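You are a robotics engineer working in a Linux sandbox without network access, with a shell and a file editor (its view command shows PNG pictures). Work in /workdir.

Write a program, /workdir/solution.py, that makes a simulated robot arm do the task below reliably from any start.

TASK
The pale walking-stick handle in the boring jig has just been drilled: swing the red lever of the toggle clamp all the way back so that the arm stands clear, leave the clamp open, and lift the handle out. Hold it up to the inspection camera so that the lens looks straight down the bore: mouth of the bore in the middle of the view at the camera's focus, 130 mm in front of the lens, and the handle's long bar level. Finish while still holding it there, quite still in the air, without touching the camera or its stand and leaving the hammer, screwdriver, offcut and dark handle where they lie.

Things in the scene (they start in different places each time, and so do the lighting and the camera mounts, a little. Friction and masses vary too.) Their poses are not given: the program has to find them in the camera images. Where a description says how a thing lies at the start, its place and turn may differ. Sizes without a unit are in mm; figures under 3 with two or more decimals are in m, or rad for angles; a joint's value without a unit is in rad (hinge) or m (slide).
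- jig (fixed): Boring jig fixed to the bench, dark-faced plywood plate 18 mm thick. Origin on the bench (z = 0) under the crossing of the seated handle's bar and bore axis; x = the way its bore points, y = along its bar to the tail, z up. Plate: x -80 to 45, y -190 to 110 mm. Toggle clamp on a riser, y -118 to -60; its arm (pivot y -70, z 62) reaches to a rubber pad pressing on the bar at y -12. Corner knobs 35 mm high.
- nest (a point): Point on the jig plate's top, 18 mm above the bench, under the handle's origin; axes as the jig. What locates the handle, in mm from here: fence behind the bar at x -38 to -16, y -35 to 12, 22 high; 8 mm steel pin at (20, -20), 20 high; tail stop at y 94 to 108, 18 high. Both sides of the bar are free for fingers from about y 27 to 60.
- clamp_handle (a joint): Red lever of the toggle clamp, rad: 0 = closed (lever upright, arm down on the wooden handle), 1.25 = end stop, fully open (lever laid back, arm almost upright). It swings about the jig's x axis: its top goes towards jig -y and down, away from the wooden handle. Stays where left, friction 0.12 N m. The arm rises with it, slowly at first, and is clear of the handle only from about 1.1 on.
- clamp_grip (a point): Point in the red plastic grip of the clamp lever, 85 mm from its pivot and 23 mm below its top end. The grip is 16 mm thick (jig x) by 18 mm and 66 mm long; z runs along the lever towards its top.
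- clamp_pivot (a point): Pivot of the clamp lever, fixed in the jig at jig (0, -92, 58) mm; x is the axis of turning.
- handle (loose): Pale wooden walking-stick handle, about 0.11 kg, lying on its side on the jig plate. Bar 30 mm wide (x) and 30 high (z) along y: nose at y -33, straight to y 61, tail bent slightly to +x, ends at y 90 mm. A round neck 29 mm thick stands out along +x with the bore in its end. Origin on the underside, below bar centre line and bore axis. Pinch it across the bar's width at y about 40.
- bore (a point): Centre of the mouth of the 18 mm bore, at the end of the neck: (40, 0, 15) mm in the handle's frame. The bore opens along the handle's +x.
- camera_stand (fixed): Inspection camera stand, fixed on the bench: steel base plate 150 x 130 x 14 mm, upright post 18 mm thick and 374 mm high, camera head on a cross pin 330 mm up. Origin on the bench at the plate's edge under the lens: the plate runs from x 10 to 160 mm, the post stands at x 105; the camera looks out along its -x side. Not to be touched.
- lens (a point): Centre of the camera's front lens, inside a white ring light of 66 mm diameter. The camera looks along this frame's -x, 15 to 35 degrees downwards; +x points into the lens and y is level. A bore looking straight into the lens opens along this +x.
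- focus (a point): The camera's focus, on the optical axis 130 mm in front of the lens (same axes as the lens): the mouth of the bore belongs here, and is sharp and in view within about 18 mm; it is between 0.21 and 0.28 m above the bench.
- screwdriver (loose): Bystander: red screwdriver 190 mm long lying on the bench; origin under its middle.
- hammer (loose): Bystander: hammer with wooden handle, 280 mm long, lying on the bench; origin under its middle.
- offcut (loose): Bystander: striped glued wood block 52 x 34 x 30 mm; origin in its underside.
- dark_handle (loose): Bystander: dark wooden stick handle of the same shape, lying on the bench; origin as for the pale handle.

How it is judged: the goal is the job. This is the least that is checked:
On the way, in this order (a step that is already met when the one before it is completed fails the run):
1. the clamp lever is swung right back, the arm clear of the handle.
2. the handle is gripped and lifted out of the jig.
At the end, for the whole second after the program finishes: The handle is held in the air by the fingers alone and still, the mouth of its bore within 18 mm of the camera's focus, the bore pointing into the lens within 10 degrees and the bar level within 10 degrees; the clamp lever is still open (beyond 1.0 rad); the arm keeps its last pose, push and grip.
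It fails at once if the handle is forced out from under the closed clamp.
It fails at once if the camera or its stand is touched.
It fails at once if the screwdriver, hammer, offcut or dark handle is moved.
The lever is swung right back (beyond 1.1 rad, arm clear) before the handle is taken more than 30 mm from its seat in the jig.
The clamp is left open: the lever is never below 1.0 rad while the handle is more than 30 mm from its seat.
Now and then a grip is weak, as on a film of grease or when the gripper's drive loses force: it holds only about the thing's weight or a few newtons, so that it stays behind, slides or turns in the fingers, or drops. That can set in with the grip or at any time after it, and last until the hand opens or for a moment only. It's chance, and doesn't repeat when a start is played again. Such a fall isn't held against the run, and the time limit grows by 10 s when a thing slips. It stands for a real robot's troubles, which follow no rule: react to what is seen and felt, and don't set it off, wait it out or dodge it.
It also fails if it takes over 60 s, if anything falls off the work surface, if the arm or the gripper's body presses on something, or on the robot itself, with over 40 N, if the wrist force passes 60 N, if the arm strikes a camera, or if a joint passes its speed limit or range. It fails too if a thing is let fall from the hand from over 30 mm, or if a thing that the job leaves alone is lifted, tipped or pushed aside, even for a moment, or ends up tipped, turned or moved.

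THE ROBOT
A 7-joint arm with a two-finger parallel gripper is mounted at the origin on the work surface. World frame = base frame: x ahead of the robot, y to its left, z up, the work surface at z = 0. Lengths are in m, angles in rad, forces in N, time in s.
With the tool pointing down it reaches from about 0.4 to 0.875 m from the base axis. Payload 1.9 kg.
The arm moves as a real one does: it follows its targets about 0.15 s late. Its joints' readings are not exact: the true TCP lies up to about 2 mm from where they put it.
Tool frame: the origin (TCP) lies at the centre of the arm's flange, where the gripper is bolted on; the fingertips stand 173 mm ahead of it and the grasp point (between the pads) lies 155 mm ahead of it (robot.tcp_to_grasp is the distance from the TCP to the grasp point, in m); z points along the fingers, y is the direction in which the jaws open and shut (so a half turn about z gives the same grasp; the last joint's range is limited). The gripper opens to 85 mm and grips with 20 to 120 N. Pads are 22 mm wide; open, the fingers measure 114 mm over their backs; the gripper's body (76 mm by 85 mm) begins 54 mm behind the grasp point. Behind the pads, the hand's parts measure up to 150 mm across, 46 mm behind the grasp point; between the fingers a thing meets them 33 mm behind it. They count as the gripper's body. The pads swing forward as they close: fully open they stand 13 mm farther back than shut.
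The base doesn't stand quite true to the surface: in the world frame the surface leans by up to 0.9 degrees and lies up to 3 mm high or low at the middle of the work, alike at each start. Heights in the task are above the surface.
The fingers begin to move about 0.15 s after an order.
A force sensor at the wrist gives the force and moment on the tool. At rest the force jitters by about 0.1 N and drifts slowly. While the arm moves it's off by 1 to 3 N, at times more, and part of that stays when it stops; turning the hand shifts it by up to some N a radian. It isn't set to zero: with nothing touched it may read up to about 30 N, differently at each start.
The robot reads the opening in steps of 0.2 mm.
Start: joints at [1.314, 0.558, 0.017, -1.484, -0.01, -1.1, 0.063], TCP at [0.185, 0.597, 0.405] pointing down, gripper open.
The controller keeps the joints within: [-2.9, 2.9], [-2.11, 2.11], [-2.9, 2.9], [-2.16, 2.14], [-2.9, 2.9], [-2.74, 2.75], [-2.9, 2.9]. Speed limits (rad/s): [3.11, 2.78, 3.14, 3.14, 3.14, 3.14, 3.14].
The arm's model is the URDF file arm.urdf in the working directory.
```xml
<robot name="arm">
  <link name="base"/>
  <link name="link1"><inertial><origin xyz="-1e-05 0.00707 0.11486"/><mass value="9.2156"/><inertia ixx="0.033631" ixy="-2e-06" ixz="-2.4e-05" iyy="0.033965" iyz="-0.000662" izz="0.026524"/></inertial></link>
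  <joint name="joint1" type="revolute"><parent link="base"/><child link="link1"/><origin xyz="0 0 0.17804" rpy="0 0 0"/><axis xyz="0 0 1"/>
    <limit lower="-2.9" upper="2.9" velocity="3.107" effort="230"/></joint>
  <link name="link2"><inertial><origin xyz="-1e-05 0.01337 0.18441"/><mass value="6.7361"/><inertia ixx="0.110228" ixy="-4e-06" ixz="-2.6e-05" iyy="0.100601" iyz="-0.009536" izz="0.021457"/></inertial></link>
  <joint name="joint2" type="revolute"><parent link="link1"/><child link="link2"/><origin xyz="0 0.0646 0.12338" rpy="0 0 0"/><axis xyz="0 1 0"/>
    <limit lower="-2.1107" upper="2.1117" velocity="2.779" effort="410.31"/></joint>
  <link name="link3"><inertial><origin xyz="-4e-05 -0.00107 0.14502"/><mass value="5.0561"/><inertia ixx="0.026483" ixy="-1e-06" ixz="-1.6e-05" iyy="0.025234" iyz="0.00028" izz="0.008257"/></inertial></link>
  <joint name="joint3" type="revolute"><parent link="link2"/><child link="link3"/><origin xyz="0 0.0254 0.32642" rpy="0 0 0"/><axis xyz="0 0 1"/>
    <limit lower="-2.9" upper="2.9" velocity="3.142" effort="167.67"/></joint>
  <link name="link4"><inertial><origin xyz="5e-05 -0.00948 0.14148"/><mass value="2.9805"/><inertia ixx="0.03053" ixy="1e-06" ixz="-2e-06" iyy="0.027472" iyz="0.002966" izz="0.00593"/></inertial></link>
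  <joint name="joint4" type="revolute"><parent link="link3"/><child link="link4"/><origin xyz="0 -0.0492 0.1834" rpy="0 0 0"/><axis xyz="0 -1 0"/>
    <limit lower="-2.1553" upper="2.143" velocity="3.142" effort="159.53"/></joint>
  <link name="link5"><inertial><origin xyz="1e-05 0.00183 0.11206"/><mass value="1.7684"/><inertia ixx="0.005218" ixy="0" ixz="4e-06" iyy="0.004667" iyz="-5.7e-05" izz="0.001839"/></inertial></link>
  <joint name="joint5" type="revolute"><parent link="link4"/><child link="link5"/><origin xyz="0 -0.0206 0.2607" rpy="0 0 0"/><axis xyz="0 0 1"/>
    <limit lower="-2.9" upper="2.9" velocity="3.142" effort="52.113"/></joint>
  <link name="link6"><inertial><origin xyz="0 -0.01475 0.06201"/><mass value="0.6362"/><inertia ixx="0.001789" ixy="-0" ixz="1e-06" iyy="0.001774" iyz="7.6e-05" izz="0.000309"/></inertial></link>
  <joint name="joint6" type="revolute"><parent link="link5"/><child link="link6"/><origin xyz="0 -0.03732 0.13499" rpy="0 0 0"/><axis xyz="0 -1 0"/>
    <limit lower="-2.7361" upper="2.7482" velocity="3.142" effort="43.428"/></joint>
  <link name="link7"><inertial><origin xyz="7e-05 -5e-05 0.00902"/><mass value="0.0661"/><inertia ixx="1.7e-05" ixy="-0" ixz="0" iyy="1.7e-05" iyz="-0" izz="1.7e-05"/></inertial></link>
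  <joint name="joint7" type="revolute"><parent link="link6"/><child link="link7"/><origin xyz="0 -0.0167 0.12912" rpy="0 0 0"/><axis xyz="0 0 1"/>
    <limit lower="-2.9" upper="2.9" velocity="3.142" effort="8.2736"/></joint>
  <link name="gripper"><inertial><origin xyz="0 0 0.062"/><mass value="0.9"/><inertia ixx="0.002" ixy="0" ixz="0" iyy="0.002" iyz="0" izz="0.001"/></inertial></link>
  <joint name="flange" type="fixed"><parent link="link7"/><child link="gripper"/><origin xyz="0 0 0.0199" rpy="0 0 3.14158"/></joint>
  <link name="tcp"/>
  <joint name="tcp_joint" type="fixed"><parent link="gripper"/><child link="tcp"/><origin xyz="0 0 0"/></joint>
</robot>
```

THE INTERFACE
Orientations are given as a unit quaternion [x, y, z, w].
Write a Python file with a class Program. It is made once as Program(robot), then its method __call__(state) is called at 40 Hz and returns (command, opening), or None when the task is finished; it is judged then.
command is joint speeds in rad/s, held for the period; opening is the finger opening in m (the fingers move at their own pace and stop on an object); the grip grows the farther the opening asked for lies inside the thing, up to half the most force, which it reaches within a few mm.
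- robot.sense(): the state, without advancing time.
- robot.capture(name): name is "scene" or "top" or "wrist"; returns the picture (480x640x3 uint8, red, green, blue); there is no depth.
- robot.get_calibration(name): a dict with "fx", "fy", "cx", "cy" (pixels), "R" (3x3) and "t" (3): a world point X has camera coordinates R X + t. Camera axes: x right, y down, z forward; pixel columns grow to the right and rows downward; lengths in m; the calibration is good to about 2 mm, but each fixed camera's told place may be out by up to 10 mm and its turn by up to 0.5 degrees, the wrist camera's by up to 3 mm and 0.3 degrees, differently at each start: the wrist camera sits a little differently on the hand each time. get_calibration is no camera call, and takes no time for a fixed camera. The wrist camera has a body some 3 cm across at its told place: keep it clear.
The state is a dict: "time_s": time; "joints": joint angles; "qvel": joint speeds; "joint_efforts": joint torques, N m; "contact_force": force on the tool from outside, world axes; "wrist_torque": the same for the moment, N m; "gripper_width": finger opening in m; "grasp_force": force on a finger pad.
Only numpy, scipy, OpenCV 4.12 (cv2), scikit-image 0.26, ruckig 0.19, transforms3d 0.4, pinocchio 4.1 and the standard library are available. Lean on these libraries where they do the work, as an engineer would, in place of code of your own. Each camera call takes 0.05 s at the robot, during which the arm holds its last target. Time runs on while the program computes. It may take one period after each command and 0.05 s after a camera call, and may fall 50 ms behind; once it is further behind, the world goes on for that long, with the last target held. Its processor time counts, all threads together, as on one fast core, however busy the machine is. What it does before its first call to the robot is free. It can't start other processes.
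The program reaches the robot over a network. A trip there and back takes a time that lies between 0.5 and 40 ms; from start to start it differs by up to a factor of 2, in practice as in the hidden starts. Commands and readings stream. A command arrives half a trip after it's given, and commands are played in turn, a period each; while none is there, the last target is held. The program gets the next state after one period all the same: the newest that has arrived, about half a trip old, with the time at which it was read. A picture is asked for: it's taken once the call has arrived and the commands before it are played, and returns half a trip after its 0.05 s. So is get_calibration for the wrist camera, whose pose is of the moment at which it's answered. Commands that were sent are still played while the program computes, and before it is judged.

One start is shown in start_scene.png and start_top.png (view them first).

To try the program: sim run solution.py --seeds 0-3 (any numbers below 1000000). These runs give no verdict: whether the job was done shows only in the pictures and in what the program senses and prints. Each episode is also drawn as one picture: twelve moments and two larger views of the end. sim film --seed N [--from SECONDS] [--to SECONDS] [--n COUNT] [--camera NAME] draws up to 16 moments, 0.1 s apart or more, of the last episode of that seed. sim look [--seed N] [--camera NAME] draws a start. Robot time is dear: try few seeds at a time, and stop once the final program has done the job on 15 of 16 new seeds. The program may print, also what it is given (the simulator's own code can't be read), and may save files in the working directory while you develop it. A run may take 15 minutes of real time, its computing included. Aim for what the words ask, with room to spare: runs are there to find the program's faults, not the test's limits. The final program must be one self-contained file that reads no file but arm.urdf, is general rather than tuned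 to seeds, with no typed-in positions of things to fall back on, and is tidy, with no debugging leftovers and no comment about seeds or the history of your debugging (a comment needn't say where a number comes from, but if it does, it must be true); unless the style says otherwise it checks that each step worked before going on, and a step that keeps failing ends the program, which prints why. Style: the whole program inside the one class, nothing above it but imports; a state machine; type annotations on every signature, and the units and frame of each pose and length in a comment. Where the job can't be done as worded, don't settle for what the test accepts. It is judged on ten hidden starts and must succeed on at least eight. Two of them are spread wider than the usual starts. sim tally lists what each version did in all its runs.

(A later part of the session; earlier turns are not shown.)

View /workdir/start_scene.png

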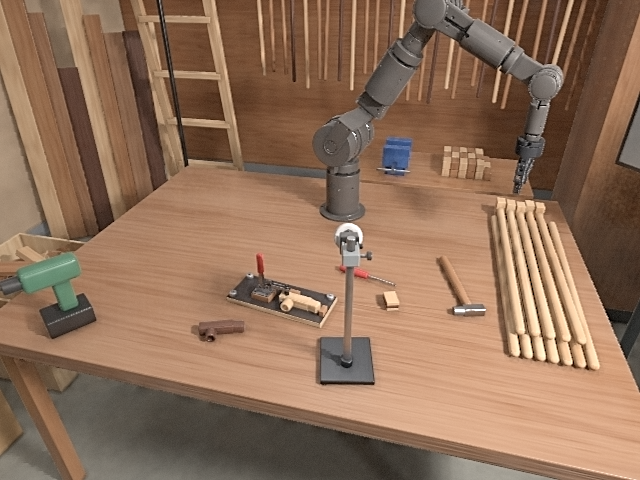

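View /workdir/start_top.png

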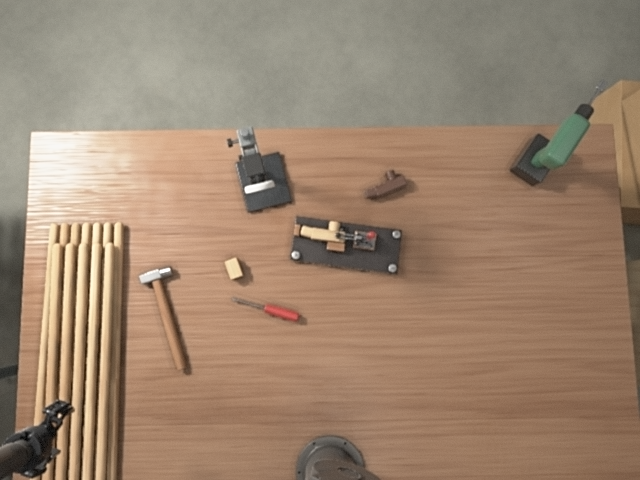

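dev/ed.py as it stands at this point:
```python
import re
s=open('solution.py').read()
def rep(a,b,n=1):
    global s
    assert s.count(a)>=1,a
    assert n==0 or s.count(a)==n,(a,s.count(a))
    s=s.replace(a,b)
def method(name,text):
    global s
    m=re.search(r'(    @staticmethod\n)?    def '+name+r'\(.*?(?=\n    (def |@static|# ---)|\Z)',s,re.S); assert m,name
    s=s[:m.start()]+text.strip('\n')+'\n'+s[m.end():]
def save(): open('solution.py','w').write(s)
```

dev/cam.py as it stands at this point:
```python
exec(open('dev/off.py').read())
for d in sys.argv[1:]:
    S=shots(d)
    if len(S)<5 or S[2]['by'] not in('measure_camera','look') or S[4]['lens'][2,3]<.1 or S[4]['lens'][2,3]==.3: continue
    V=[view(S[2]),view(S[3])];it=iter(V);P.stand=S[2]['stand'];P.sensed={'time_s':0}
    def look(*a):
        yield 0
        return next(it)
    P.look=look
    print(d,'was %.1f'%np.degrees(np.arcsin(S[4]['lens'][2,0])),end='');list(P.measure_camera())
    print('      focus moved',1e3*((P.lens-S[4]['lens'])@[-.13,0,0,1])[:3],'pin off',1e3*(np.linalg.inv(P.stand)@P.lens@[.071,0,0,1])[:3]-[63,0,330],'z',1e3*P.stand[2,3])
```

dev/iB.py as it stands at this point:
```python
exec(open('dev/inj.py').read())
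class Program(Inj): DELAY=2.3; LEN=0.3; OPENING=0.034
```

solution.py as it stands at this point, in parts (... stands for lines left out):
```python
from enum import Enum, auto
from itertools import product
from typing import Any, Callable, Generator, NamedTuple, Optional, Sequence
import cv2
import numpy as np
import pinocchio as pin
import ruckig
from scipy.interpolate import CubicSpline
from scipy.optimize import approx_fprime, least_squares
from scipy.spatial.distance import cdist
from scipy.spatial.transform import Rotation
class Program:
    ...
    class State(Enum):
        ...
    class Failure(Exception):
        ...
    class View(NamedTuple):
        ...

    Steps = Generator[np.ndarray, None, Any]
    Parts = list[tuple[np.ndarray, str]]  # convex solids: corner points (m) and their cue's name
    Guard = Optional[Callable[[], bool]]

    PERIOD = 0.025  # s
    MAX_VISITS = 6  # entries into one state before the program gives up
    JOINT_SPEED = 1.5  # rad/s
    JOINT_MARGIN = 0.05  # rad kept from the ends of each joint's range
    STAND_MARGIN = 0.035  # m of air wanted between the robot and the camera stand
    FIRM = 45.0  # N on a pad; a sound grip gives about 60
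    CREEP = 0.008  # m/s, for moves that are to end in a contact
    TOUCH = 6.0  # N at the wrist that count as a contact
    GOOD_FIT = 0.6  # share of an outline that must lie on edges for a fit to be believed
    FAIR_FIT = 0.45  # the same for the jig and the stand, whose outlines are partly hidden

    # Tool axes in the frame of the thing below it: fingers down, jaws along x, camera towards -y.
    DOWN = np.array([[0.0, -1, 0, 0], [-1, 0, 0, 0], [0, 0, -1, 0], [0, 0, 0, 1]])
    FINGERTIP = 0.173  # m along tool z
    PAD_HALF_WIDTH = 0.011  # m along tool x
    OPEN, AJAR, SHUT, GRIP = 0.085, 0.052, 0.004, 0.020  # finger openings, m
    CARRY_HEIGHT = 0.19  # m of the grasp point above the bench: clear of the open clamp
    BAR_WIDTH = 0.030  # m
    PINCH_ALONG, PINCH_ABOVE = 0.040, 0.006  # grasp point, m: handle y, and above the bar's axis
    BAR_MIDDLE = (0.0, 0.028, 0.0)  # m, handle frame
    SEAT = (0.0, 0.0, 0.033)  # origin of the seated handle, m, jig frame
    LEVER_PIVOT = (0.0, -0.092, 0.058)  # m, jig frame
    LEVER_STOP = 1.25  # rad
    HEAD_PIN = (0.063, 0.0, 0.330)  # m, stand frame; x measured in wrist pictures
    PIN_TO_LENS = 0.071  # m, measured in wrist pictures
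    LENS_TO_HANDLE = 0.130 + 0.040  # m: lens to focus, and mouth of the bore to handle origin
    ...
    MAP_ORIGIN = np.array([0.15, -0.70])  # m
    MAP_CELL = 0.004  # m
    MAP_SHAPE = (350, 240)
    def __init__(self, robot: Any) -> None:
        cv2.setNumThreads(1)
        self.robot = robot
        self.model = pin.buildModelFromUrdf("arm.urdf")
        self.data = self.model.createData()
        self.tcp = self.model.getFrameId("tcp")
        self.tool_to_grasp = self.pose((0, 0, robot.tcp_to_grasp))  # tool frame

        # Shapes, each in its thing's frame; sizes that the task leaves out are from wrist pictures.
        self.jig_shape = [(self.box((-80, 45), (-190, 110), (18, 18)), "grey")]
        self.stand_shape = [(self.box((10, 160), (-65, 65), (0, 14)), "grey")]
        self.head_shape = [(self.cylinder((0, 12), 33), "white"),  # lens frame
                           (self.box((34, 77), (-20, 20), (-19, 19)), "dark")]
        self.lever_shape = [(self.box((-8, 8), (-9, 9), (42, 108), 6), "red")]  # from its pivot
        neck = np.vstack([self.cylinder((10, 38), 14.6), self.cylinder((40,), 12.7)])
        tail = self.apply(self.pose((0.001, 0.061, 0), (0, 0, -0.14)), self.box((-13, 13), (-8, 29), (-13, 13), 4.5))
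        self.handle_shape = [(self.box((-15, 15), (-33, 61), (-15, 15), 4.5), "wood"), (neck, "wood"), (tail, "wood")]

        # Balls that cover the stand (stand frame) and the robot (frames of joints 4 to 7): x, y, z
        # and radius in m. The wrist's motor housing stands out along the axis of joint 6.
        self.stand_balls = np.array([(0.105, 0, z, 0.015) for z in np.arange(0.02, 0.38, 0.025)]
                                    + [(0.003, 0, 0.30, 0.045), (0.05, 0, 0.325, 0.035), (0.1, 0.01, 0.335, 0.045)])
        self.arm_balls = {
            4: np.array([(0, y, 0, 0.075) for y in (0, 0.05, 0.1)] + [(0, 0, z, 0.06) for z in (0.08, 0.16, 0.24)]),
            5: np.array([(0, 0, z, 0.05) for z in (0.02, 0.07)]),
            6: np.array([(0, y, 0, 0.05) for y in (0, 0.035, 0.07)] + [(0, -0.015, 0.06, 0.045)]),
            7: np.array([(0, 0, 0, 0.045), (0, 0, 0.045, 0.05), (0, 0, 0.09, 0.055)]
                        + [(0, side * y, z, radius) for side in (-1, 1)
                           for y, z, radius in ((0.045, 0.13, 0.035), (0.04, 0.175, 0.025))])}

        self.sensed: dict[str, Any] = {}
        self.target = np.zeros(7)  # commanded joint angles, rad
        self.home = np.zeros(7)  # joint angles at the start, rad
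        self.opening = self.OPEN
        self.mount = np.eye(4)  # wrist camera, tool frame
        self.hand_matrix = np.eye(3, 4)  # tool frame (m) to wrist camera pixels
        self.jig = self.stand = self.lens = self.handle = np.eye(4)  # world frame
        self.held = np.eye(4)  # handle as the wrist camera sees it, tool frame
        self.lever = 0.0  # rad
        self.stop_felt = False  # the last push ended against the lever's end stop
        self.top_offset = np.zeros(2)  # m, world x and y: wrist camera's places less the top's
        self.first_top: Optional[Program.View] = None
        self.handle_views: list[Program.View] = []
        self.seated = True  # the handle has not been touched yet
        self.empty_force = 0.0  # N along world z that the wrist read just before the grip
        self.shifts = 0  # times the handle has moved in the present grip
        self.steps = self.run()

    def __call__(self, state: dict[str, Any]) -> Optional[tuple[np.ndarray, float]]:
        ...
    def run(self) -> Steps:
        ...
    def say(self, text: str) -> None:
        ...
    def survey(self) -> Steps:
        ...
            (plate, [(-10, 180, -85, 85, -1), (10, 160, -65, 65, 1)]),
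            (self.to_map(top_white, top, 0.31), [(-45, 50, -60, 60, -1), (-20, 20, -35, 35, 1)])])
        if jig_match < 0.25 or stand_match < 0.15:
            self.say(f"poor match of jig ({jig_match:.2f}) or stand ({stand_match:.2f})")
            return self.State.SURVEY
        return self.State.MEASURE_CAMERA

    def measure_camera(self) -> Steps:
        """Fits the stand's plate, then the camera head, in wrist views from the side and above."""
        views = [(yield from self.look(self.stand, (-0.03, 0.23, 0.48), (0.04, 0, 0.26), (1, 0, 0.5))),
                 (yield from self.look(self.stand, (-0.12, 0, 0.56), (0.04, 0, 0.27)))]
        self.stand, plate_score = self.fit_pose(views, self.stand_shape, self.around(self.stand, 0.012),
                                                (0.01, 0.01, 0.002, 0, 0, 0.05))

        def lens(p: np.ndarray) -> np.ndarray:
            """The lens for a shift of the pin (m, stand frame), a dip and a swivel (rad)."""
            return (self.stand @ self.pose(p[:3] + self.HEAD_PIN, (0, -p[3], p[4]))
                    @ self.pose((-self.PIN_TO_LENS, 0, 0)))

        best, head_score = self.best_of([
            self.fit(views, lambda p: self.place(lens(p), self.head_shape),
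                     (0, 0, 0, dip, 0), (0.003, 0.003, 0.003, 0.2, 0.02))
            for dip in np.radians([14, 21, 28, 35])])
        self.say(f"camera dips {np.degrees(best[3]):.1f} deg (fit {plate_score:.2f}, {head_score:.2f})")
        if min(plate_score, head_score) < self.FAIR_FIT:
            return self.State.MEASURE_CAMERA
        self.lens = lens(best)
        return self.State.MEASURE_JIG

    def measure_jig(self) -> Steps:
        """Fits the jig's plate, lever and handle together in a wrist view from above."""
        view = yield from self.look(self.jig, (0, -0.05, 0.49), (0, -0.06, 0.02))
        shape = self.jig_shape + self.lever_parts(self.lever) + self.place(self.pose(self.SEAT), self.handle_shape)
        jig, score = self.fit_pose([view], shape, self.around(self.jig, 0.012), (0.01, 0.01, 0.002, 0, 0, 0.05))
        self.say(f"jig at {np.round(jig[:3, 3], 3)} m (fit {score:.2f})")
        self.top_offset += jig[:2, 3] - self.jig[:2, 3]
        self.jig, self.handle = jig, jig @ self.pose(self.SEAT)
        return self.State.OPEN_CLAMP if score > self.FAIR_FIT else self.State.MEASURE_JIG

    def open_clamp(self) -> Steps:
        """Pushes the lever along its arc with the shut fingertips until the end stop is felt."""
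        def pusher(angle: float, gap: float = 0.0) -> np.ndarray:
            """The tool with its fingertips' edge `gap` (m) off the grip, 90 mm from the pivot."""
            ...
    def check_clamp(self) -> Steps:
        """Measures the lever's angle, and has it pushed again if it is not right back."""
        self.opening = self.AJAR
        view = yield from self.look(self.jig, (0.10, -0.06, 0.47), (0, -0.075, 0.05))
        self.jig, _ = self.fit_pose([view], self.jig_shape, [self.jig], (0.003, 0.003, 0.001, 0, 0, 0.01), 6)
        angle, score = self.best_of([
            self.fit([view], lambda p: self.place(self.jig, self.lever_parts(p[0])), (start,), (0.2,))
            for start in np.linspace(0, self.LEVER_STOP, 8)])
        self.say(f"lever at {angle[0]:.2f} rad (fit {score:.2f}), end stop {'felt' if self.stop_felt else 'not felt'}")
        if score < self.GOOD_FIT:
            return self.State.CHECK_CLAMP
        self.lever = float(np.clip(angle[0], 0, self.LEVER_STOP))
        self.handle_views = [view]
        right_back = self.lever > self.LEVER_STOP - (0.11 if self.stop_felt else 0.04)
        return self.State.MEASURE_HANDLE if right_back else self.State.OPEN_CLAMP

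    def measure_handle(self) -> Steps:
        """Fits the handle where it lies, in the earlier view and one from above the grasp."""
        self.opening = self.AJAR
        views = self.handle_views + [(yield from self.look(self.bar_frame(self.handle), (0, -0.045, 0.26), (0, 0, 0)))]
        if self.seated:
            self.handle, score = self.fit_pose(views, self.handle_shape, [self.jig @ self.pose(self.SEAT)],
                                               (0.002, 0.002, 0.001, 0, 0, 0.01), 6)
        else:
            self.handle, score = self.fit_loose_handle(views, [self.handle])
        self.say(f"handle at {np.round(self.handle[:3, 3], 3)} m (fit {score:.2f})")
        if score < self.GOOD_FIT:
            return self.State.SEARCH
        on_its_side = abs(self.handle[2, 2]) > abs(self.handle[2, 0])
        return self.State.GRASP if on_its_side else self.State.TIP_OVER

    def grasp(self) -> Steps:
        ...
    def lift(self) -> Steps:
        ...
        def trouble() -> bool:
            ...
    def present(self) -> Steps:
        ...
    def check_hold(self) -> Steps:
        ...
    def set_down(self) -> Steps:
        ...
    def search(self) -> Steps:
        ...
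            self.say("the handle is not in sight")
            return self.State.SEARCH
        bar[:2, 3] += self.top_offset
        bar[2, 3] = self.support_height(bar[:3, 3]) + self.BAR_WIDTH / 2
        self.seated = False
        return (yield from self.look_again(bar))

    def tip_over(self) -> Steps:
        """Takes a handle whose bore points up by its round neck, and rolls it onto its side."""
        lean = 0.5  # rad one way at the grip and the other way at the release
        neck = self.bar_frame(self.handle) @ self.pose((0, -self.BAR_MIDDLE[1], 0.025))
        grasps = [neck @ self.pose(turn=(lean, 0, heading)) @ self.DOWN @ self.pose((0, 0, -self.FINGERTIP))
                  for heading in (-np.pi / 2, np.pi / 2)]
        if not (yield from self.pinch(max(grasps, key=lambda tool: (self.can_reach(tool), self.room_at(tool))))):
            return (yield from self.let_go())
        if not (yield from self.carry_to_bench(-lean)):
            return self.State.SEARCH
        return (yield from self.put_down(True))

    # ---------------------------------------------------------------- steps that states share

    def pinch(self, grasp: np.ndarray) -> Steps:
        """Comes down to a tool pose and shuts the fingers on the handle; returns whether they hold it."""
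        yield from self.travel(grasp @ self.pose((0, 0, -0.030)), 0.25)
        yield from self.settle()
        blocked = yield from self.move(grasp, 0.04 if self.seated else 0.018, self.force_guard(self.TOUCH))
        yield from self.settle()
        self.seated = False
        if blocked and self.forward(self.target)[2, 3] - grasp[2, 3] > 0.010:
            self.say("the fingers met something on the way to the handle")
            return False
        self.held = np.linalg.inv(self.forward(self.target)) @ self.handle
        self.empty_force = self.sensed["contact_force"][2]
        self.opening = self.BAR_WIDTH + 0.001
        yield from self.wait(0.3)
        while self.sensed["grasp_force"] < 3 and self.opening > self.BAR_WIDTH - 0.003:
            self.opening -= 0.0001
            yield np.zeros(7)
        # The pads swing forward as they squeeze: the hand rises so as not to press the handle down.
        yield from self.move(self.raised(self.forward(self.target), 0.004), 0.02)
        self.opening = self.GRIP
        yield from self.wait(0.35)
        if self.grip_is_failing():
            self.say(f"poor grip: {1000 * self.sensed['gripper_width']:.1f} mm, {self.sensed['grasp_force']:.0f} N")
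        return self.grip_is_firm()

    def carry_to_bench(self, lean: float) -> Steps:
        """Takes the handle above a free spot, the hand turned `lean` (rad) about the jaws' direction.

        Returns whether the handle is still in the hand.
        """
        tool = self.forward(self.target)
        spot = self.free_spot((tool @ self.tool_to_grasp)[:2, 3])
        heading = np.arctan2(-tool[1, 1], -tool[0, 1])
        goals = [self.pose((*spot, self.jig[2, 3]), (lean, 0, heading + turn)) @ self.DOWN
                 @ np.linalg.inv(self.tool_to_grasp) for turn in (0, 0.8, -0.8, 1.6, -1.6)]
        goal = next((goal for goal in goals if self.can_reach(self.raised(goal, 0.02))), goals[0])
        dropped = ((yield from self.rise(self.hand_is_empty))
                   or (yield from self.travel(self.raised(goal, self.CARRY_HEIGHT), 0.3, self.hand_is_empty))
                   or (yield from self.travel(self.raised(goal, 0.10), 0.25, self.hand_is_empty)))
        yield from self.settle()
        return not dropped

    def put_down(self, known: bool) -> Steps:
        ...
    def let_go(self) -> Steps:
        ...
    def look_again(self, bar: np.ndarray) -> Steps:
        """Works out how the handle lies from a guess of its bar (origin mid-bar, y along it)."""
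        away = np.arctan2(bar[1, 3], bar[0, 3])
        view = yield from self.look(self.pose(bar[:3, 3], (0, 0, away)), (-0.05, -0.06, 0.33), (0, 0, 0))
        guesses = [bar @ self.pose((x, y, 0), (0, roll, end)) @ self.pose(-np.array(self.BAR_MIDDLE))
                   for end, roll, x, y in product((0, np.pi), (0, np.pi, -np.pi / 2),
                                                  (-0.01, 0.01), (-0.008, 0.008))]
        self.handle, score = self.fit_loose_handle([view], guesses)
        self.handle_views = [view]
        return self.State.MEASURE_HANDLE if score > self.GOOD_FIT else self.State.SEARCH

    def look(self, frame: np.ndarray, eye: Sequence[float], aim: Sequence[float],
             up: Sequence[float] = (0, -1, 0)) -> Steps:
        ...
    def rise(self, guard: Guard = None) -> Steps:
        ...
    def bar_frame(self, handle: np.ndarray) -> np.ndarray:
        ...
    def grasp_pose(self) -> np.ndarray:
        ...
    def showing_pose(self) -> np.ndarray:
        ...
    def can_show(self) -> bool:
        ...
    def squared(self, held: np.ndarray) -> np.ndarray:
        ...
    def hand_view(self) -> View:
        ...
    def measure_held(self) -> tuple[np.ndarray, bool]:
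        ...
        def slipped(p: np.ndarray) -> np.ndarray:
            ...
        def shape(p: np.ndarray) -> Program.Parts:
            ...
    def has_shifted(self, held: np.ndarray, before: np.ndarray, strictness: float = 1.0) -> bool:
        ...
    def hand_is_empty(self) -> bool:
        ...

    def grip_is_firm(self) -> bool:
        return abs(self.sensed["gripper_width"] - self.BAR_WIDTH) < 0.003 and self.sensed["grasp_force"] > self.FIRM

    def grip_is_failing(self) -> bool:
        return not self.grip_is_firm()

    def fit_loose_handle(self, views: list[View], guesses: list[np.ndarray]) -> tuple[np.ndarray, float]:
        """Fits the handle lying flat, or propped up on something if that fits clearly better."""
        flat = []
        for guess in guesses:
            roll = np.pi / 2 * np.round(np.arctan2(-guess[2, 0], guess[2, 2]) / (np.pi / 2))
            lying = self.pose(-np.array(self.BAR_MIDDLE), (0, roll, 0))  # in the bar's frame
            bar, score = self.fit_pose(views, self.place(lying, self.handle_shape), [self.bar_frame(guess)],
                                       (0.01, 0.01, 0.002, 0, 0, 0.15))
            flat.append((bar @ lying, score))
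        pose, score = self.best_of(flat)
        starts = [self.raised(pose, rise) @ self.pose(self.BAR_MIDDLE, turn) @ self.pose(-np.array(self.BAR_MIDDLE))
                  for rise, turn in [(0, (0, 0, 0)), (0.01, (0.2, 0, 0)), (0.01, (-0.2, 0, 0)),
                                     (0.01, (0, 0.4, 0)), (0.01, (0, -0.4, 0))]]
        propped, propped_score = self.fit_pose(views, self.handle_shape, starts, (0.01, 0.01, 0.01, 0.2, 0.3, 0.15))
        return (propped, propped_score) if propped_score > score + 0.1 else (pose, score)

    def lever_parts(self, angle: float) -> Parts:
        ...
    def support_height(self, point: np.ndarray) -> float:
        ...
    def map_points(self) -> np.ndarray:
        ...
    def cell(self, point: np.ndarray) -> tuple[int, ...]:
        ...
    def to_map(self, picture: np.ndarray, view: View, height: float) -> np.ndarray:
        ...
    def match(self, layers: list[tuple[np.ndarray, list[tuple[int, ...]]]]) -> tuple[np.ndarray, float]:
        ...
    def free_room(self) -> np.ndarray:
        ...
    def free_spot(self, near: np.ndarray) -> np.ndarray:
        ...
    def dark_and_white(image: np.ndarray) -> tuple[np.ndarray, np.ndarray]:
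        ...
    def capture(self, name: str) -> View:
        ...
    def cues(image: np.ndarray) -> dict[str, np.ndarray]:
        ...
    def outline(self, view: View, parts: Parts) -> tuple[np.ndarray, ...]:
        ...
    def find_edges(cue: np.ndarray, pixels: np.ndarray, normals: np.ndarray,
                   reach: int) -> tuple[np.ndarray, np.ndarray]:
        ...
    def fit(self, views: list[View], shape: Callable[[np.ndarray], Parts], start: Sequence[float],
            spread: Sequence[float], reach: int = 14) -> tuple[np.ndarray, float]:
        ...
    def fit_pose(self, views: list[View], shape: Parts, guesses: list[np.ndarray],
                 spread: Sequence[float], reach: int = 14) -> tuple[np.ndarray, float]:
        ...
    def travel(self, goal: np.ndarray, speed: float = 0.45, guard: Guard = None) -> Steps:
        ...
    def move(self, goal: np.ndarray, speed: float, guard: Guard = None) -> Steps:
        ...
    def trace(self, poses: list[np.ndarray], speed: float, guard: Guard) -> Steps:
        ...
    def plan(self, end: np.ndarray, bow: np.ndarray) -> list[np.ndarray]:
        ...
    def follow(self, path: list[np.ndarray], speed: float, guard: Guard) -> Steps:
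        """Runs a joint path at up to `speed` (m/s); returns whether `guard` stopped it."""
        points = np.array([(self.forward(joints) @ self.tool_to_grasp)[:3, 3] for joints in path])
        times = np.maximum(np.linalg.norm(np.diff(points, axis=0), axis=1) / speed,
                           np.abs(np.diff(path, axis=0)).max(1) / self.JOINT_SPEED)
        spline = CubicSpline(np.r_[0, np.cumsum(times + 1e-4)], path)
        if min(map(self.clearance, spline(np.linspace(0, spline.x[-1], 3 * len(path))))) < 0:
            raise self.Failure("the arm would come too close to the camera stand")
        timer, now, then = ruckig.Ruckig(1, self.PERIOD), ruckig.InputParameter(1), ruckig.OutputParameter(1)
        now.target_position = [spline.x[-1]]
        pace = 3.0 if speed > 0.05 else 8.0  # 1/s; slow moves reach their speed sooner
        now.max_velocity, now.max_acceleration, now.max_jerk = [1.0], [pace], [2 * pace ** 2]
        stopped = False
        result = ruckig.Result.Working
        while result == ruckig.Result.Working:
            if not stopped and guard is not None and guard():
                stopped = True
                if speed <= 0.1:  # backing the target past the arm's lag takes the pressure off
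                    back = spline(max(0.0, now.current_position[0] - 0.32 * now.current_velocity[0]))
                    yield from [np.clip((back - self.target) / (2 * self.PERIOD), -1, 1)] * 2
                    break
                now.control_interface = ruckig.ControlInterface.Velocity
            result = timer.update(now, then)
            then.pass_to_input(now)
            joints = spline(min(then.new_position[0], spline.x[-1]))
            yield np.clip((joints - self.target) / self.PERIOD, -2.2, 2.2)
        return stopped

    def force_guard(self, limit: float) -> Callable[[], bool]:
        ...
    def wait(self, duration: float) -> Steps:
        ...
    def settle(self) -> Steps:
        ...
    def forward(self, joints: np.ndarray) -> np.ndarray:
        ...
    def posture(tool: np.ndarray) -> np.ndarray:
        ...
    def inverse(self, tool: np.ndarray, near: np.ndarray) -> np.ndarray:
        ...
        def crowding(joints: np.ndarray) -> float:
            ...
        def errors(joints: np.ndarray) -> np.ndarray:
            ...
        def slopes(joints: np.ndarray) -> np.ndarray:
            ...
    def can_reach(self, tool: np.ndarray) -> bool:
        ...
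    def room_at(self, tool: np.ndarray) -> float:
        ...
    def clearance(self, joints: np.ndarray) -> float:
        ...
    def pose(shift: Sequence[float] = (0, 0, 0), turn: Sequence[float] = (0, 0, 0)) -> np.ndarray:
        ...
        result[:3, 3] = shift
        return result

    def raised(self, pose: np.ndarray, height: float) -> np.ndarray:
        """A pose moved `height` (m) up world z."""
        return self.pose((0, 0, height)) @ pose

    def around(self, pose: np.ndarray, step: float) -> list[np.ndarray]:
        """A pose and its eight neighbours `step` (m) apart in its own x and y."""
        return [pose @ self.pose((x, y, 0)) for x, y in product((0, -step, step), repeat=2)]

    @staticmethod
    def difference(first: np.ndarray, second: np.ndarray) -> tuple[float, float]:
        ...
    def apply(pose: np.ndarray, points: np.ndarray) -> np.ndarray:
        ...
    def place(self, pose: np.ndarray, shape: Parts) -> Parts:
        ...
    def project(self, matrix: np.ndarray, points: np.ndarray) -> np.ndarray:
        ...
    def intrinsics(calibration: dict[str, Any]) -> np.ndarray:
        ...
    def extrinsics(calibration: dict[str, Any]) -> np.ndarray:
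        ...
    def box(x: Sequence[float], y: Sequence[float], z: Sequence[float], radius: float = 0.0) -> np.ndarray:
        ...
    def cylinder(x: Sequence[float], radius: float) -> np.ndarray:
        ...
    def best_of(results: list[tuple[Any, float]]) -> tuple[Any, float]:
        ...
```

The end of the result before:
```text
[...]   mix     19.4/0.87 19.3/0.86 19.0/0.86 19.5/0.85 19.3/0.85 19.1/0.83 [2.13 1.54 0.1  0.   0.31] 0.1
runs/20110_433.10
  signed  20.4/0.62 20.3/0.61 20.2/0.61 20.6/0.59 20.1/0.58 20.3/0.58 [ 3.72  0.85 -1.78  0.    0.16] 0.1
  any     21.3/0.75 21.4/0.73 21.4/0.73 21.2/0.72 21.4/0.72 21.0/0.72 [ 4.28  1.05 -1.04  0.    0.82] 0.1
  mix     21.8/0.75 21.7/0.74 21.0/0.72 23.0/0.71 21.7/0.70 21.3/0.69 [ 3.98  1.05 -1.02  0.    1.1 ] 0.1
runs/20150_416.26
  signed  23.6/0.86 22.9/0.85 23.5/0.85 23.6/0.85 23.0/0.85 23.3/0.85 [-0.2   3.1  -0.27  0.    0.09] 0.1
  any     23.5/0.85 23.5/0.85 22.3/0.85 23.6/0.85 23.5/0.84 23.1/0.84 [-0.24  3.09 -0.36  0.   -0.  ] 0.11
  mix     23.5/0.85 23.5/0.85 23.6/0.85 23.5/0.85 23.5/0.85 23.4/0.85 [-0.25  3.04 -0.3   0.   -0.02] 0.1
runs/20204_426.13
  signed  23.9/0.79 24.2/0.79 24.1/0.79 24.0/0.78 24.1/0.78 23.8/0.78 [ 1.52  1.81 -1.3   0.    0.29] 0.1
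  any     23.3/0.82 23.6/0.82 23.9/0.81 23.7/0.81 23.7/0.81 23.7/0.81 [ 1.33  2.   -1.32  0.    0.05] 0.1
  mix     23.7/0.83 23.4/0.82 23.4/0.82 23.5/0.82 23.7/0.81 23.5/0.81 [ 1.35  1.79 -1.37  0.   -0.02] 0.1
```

```bash
cd /workdir; python - <<'E'
exec(open('dev/ed.py').read())
rep('''        self.head_shape = [(self.cylinder((0, 12), 33), "white"),  # lens frame
                           (self.box((34, 77), (-20, 20), (-19, 19)), "dark")]
''','''        ring = np.vstack([self.cylinder((0, 12.5), 31), self.cylinder((2, 10.5), 33)])
        self.head_shape = [(ring, "colour"), (self.cylinder((12, 34), 15), "colour"),  # lens frame
                           (self.box((33.5, 77.5), (-20, 20), (-19, 19), 2), "colour")]
''')
method('cues','''
    @staticmethod
    def cues(image: np.ndarray) -> dict[str, np.ndarray]:
        """Maps in which outlines show: a one-layer map falls across one, the others change either way."""
        red, green, blue = cv2.split(cv2.GaussianBlur(image.astype(np.float32), (0, 0), 0.7) / 100)
        return {"grey": 0.25 * blue - 0.5 * red + 1.5 * (blue - red) / (blue + red + 0.3),
                "red": red - green,
                "colour": cv2.merge([0.7 * red, 0.7 * blue, 1.2 * (blue - red)]),
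                "wood": cv2.merge([2 * np.log(green + 0.3), 5 * np.log((green + 0.3) / (red + 0.3))])}
''')
method('measure_camera','''
    def measure_camera(self) -> Steps:
        """Fits the camera stand in wrist views from the side and above, and a third if in doubt."""
        aim = (0.04, 0, 0.265)  # m, stand frame, as are the eyes below
        views = [(yield from self.look(self.stand, (-0.03, 0.23, 0.48), aim, (1, 0, 0.5)))]
        for eye in ((-0.12, 0, 0.56), (-0.06, -0.17, 0.54)):
            views.append((yield from self.look(self.stand, eye, aim)))
            score = self.fit_stand(views)
            self.say(f"camera dips {np.degrees(np.arcsin(self.lens[2, 0])):.1f} deg (fit {score:.2f})")
            if score > self.GOOD_FIT + 0.1:
                break
        return self.State.MEASURE_JIG if score > self.GOOD_FIT else self.State.MEASURE_CAMERA

    def fit_stand(self, views: list[View]) -> float:
        """Places the stand by its plate and the lens by the camera head; returns the head's fit."""
        def lens(p: np.ndarray) -> np.ndarray:
            """The lens for a shift of the pin (m, stand frame), a dip and a swivel (rad)."""
            return (self.stand @ self.pose(p[:3] + self.HEAD_PIN, (0, -p[3], p[4]))
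                    @ self.pose((-self.PIN_TO_LENS, 0, 0)))

        def fit_head(start: Sequence[float]) -> tuple[np.ndarray, float]:
            return self.fit(views, lambda p: self.place(lens(p), self.head_shape), start,
                            (0.003, 0.003, 0.003, 0.1, 0.02), 10)

        self.stand, _ = self.fit_pose(views, self.stand_shape, self.around(self.stand, 0.012),
                                      (0.01, 0.01, 0.002, 0, 0, 0.05))
        best = self.best_of([fit_head((0, 0, 0, dip, 0)) for dip in np.radians(np.arange(11, 40, 1.5))])
        best, score = self.best_of([best, fit_head(best[0])])
        self.lens = lens(best)
        return score
''')
s=s.replace(re.search(r'    def fit_stand\(.*?return score\n\n',s,re.S).group(0),'') if False else s
m=re.search(r'    def fit_stand\(.*?        return score\n\n',s,re.S);blk=m.group(0);s=s.replace(blk,'');rep('    def fit_loose_handle(',blk+'    def fit_loose_handle(')
rep("# the same for the jig and the stand, whose outlines are partly hidden","# the same for the jig, whose outline the shut clamp partly hides")
method('tip_over','''
    def tip_over(self) -> Steps:
        """Takes a handle whose bore points up by its round neck, and rolls it onto its side."""
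        roll = 0.9  # rad; it topples from about 0.7
        neck = self.bar_frame(self.handle) @ self.pose((0, -self.BAR_MIDDLE[1], 0.023))  # for the fingertips
        for lean, heading in product((0.45, 0.25, 0.0), (-np.pi / 2, np.pi / 2)):
            grasp = neck @ self.pose(turn=(lean, 0, heading)) @ self.DOWN @ self.pose((0, 0, -self.FINGERTIP))
            if self.can_reach(grasp, 0.6 * self.STAND_MARGIN):
                break
        if not (yield from self.pinch(grasp)):
            return (yield from self.let_go())
        if not (yield from self.carry_to_bench(lean - roll)):
            return self.State.SEARCH
        return (yield from self.put_down(True))
''')
rep('''        yield from self.travel(grasp @ self.pose((0, 0, -0.030)), 0.25)
''','''        if not self.can_reach(grasp, 0.0):
            raise self.Failure("the handle lies out of reach or too close to the camera stand")
        yield from self.travel(grasp @ self.pose((0, 0, -0.030)), 0.25)
''')
method('can_reach','''
    def can_reach(self, tool: np.ndarray, gap: float = 0.01) -> bool:
        """Whether the arm can take a tool pose, more than `gap` (m) from the stand."""
        joints = self.inverse(tool, self.posture(tool))
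        distance, angle = self.difference(self.forward(joints), tool)
        return distance < 0.003 and angle < 0.02 and self.clearance(joints) > gap
''')
rep('''for turn in (0, 0.8, -0.8, 1.6, -1.6)]
        goal = next((goal for goal in goals if self.can_reach(self.raised(goal, 0.02))), goals[0])
''','''for turn in (0, 0.8, -0.8, 1.6, -1.6, 2.4, -2.4, np.pi)]
        room = self.free_room()
        goals.sort(key=lambda goal: room[self.cell(goal[:2, 3])] < 0.05)  # the hand, too, over bare bench
        goal = next((goal for goal in goals if self.can_reach(self.raised(goal, 0.02), 0.03)), goals[0])
''')
save()
E
python dev/cam.py runs/20*; sim run dev/iB.py --seeds 2
```

```text
runs/20036_408.98 was 17.1  0.0 s  camera dips 18.0 deg (fit 0.88)
      focus moved [ 0.18  1.17 -2.01] pin off [-0.67  2.25  0.49] z -0.7910020257298349
runs/20036_431.76 was 14.3  0.0 s  camera dips 13.6 deg (fit 0.76)
      focus moved [-0.91 -2.94  2.05] pin off [-0.27  2.21 -0.06] z -1.331673672585294
runs/20037_414.07 was 14.5  0.0 s  camera dips 14.2 deg (fit 0.92)
      focus moved [-0.33 -0.47  1.41] pin off [-1.21  1.53  1.66] z -0.9849413993960195
runs/20037_415.39 was 18.9  0.0 s  camera dips 19.3 deg (fit 0.87)
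      focus moved [-0.2   0.69 -0.53] pin off [1.44 1.94 0.38] z -1.6837122305294256
runs/20110_433.10 was 14.3  0.0 s  camera dips 21.2 deg (fit 0.75)
      focus moved [  9.21  -1.35 -20.44] pin off [ 4.34  1.25 -1.06] z -0.9602088366231807
runs/20150_416.26 was 23.5  0.0 s  camera dips 23.5 deg (fit 0.85)
      focus moved [-0.37  0.37  0.02] pin off [-0.67  3.48  0.49] z -0.8348326558639572
runs/20204_426.13 was 23.0  0.0 s  camera dips 23.8 deg (fit 0.84)
      focus moved [ 0.93 -0.28 -2.02] pin off [ 0.4   2.35 -0.96] z -1.4541760820148748
runs/20336_416.26 was 21.5  0.0 s  camera dips 22.9 deg (fit 0.85)
      focus moved [ 1.45 -0.54 -3.82] pin off [-0.77  3.33  0.18] z -0.7252314944056796
seed 2: ran (44.05 s, 2.59 s of it while the program computed)
  peaks (forces smoothed over 0.04 s; joint_speed as a share of its limit): {'wrist_N': 20.56, 'joint_speed': 0.47}
  printed:
    runs/20456_416.26
      5.4 s  camera dips 24.2 deg (fit 0.84)
      7.4 s  jig at [ 0.418 -0.116  0.001] m (fit 0.89)
     15.6 s  lever at 1.23 rad (fit 1.00), end stop felt
     17.2 s  handle at [ 0.419 -0.115  0.034] m (fit 0.97)
     22.1 s     held [ 40.3   0.9 160.8] tilt 0.0 seen True d 0.2 0.0 w 0.0290 f 61.0
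     25.0 s     held [ 40.3   0.9 160.6] tilt 0.0 seen False d 0.0 0.0 w 0.0281 f 0.0
     25.4 s     held [ 40.3   0.9 160.6] tilt 0.0 seen False d 0.0 0.0 w 0.0201 f 0.0
     25.7 s  the handle has dropped
     31.9 s  handle at [0.51  0.166 0.015] m (fit 0.97)
     37.9 s     held [ 40.4   1.1 160.3] tilt 0.0 seen True d 0.0 0.0 w 0.0292 f 59.1
     42.0 s     held [ 40.7   1.1 160. ] tilt 0.2 seen True d 0.5 0.1 w 0.0292 f 59.2
     42.5 s     held [ 40.7   1.1 159.9] tilt 0.2 seen True d 0.5 0.2 w 0.0292 f 59.2
     42.6 s  done: the bore is at the focus and the handle is still
seed 2 drawn, picture: /workdir/pics/film_28_2.png
1 run
```

```bash
cd /workdir; mk(){ printf "exec(open('dev/inj.py').read())\nclass Program(Inj): DELAY=$2; LEN=$3; OPENING=$4\n" > dev/$1.py; }
mk iB 2.2 0.3 0.034; mk iD 1.6 0.3 0.03018; sim run dev/iB.py --seeds 2,5 | grep -v -e 'jig at' -e 'lever at'; sim run dev/iD.py --seeds 10 | grep -v -e 'jig at' -e 'lever at'
```

```text
seed 2: stopped at 60.00 s: out of time (60.0 s, 2.52 s of it while the program computed)
  peaks (forces smoothed over 0.04 s; joint_speed as a share of its limit): {'wrist_N': 19.25, 'joint_speed': 0.47}
  printed:
    runs/20508_416.26
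      5.3 s  camera dips 22.0 deg (fit 0.85)
     17.0 s  handle at [ 0.419 -0.115  0.034] m (fit 0.97)
     22.0 s     held [ 40.3   0.9 160.7] tilt 0.0 seen True d 0.2 0.0 w 0.0290 f 61.0
     24.9 s  the handle has dropped
     31.0 s  handle at [0.522 0.169 0.015] m (fit 0.94)
     39.2 s  poor grip: 25.9 mm, 62 N
     46.5 s  handle at [0.524 0.17  0.015] m (fit 0.96)
     54.7 s  poor grip: 25.9 mm, 62 N
seed 5: ran (52.11 s, 2.67 s of it while the program computed)
  peaks (forces smoothed over 0.04 s; joint_speed as a share of its limit): {'wrist_N': 23.15, 'joint_speed': 0.47}
  printed:
    runs/20509_422.94
      5.1 s  camera dips 22.8 deg (fit 0.86)
     16.8 s  handle at [ 0.489 -0.146  0.033] m (fit 0.99)
     21.9 s     held [ 40.3   1.3 160.6] tilt 0.2 seen True d 0.3 0.1 w 0.0290 f 61.3
     24.8 s  the handle has dropped
     31.0 s  handle at [0.51  0.198 0.014] m (fit 0.92)
     36.3 s     held [ 40.6   1.6 159.6] tilt 0.1 seen True d 0.1 0.1 w 0.0297 f 24.0
     36.3 s  the handle is not following the fingers (24 N)
     41.4 s  handle at [0.51  0.198 0.014] m (fit 0.90)
     47.3 s     held [ 40.5   1.4 159.6] tilt 0.0 seen True d 0.2 0.0 w 0.0292 f 60.8
     50.1 s     held [ 40.5   1.4 160.3] tilt -0.1 seen True d 0.7 0.1 w 0.0292 f 61.0
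     50.5 s     held [ 40.4   1.4 160.3] tilt -0.1 seen True d 0.7 0.1 w 0.0292 f 61.0
     50.7 s  done: the bore is at the focus and the handle is still
seed 2 drawn, picture: /workdir/pics/film_30_2.png
seed 5 drawn, picture: /workdir/pics/film_30_5.png
2 run
seed 10: stopped at 60.00 s: out of time (60.0 s, 2.69 s of it while the program computed)
  peaks (forces smoothed over 0.04 s; joint_speed as a share of its limit): {'wrist_N': 13.32, 'joint_speed': 0.47}
  printed:
    runs/20559_421.67
      5.0 s  camera dips 24.5 deg (fit 0.73)
     16.9 s  handle at [ 0.539 -0.133  0.033] m (fit 0.93)
     21.7 s     held [ 40.5  -0.5 161.4] tilt 0.1 seen True d 0.1 0.0 w 0.0292 f 60.5
     24.5 s  the handle has dropped
     32.2 s  handle at [0.462 0.246 0.016] m (fit 0.75)
     38.4 s  poor grip: 26.1 mm, 60 N
     45.6 s  handle at [0.46  0.249 0.022] m (fit 0.79)
     51.8 s  poor grip: 26.1 mm, 60 N
     59.1 s  handle at [0.458 0.251 0.019] m (fit 0.83)
seed 10 drawn, picture: /workdir/pics/film_31_10.png
1 run
```

```bash
cd /workdir; python - <<'E'
exec(open('dev/off.py').read())
S=shots(glob.glob('runs/20559*')[0]);o=[]
for i,s in enumerate(S[:-1]):
    if i>8 and s['name']=='wrist':
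        h=S[i+1]['handle'];print(s['by'],s['t'],h[:3,3]*1e3,h[2,:3]);o.append(draw(view(s),P.place(h,P.handle_shape),2,(170,20,470,300)))
mont(o,3)
L=log(glob.glob('runs/20559*')[0])
print([(round(l['time_s'],2),l['gripper_width'],round(l['grasp_force'],1)) for l in L if 23.3<l['time_s']<24.1][::2])
E
```

View /workdir/m1.png

```text
look_again 29.025 [464.06 248.72  13.44] [1. 0. 0.]
measure_handle 32.2083 [461.63 245.98  16.34] [0.98 0.18 0.07]
look_again 42.4667 [462.19 252.43   9.7 ] [0.98 0.15 0.12]
measure_handle 45.6333 [459.78 248.68  21.81] [0.99 0.05 0.09]
look_again 55.8833 [459.24 254.27  13.05] [1. 0. 0.]
[(23.31, 0.029213, 60.6), (23.36, 0.029213, 60.6), (23.41, 0.029213, 60.6), (23.46, 0.029213, 60.6), (23.51, 0.030105, 9.8), (23.56, 0.030105, 0.3), (23.61, 0.030105, 0.9), (23.66, 0.030105, 1.1), (23.71, 0.030105, 2.2), (23.76, 0.030105, 0.2), (23.81, 0.027652, 0.0), (23.86, 0.020962, 0.0), (23.91, 0.02007, 0.0), (23.96, 0.02007, 0.0), (24.01, 0.02007, 0.0), (24.06, 0.02007, 0.0)]
```

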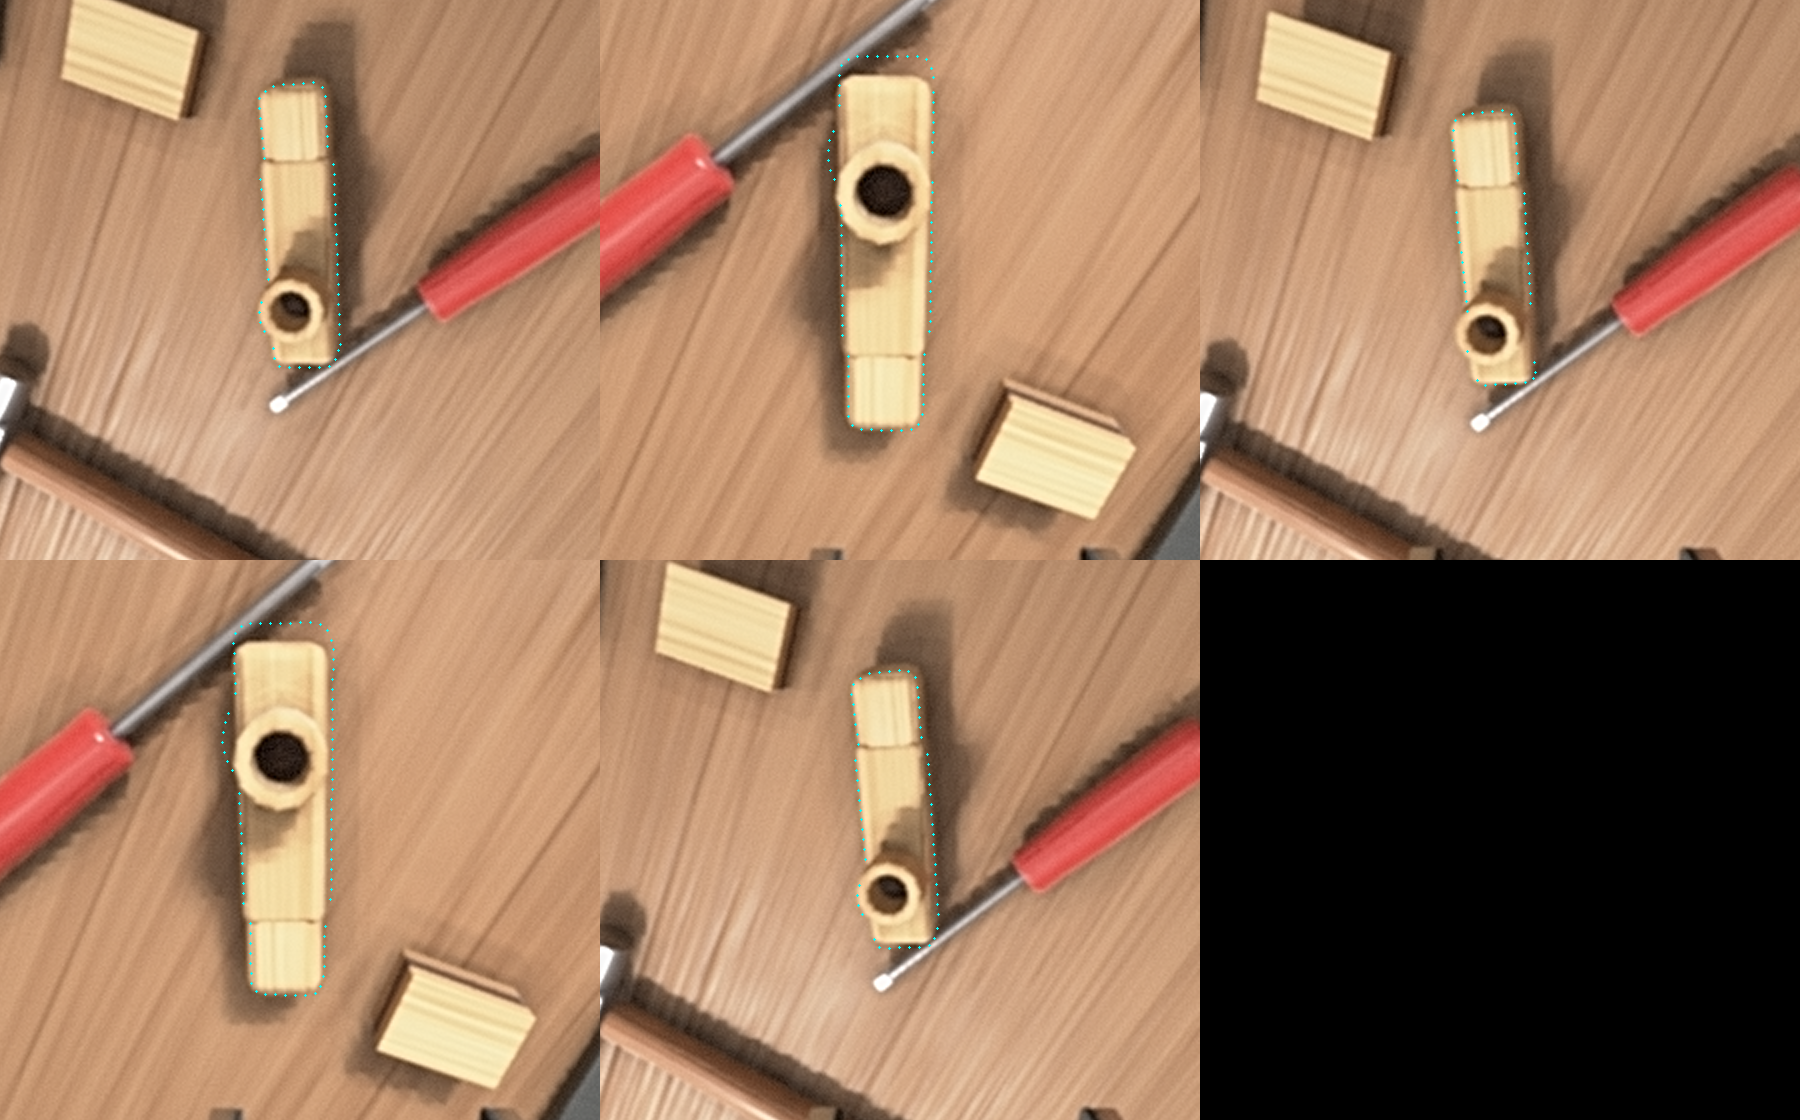

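```bash
cd /workdir; python - <<'E'
exec(open('dev/ed.py').read())
rep('''return abs(self.sensed["gripper_width"] - self.BAR_WIDTH) < 0.003 and self.sensed["grasp_force"] > self.FIRM''',
'''width, force = self.sensed["gripper_width"], self.sensed["grasp_force"]
        return not self.hand_is_empty() and width < self.BAR_WIDTH + 0.003 and force > self.FIRM''')
rep('''        views = self.handle_views + [(yield from self.look(self.bar_frame(self.handle), (0, -0.045, 0.26), (0, 0, 0)))]
''','''        frame = self.jig if self.seated else self.facing(self.bar_frame(self.handle))
        middle = self.apply(np.linalg.inv(frame), self.bar_frame(self.handle)[:3, 3])
        views = [self.earlier_view, (yield from self.look(frame, middle + (0, -0.045, 0.26), middle))]
''')
rep("self.handle_views = [view]","self.earlier_view = view",2)
rep("        self.handle_views: list[Program.View] = []\n","        self.earlier_view: Optional[Program.View] = None  # the first of the two views of the handle\n")
rep('''        away = np.arctan2(bar[1, 3], bar[0, 3])
        view = yield from self.look(self.pose(bar[:3, 3], (0, 0, away)), (-0.05, -0.06, 0.33), (0, 0, 0))
''','''        view = yield from self.look(self.facing(bar), (-0.08, -0.06, 0.32), (0, 0, 0))
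''')
rep('''    def around(''','''    def facing(self, pose: np.ndarray) -> np.ndarray:
        """A level frame at a pose's origin, its x pointing away from the robot's base."""
        return self.pose(pose[:3, 3], (0, 0, np.arctan2(pose[1, 3], pose[0, 3])))

    def around(''')
rep('''        yield from self.travel(grasp @ self.pose((0, 0, -0.030)), 0.25)
''','''        if self.difference(self.forward(self.target), grasp)[1] > 0.8:  # a big turn is made high up
            yield from self.travel(grasp @ self.pose((0, 0, -0.08)))
        yield from self.travel(grasp @ self.pose((0, 0, -0.030)), 0.25)
''')
rep("in the earlier view and one from above the grasp","in the earlier view and a closer one")
rep("JOINT_SPEED = 1.5","JOINT_SPEED = 1.8")
rep("-2.2, 2.2)","-2.3, 2.3)")
save()
E
sim run dev/iB.py --seeds 2 | grep -v -e 'jig at' -e 'lever at'; sim run dev/iD.py --seeds 10 | grep -v -e 'jig at' -e 'lever at'
```

```text
seed 2: stopped at 60.00 s: out of time (60.0 s, 2.63 s of it while the program computed)
  peaks (forces smoothed over 0.04 s; joint_speed as a share of its limit): {'wrist_N': 18.46, 'joint_speed': 0.56}
  printed:
    runs/20640_416.26
      5.3 s  camera dips 22.1 deg (fit 0.85)
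     17.0 s  handle at [ 0.419 -0.115  0.034] m (fit 0.97)
     22.0 s     held [ 40.3   1.  160.8] tilt 0.0 seen True d 0.2 0.0 w 0.0290 f 61.0
     24.8 s  the handle has dropped
     30.7 s  handle at [0.514 0.169 0.015] m (fit 0.92)
     52.0 s  handle at [0.538 0.352 0.016] m (fit 0.89)
     58.0 s     held [ 40.1   1.  161.1] tilt 0.1 seen True d 0.0 0.1 w 0.0290 f 59.1
seed 2 drawn, picture: /workdir/pics/film_32_2.png
1 run
seed 10: ran (45.36 s, 2.67 s of it while the program computed)
  peaks (forces smoothed over 0.04 s; joint_speed as a share of its limit): {'wrist_N': 13.84, 'joint_speed': 0.56}
  printed:
    runs/20691_421.67
      5.0 s  camera dips 25.1 deg (fit 0.75)
     17.0 s  handle at [ 0.539 -0.133  0.033] m (fit 0.93)
     21.8 s     held [ 40.4  -0.5 161.4] tilt 0.0 seen True d 0.1 0.0 w 0.0292 f 60.5
     24.5 s  the handle has dropped
     30.4 s  handle at [0.457 0.236 0.014] m (fit 0.87)
     38.1 s     held [ 35.1  -1.3 161.8] tilt 0.2 seen True d 0.0 0.1 w 0.0292 f 60.5
     39.3 s     held [ 34.9  -1.3 166.3] tilt -2.0 seen True d 4.5 2.1 w 0.0290 f 64.2
     39.7 s     held [ 35.   -1.3 166. ] tilt -1.7 seen True d 4.2 1.7 w 0.0290 f 64.2
     39.9 s  the handle has moved in the fingers
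     43.4 s     held [ 34.7  -1.3 165.7] tilt -1.7 seen True d 0.4 0.0 w 0.0290 f 64.5
     43.8 s     held [ 34.7  -1.3 165.8] tilt -1.7 seen True d 0.4 0.0 w 0.0290 f 64.5
     44.0 s  done: the bore is at the focus and the handle is still
seed 10 drawn, picture: /workdir/pics/film_33_10.png
1 run
```

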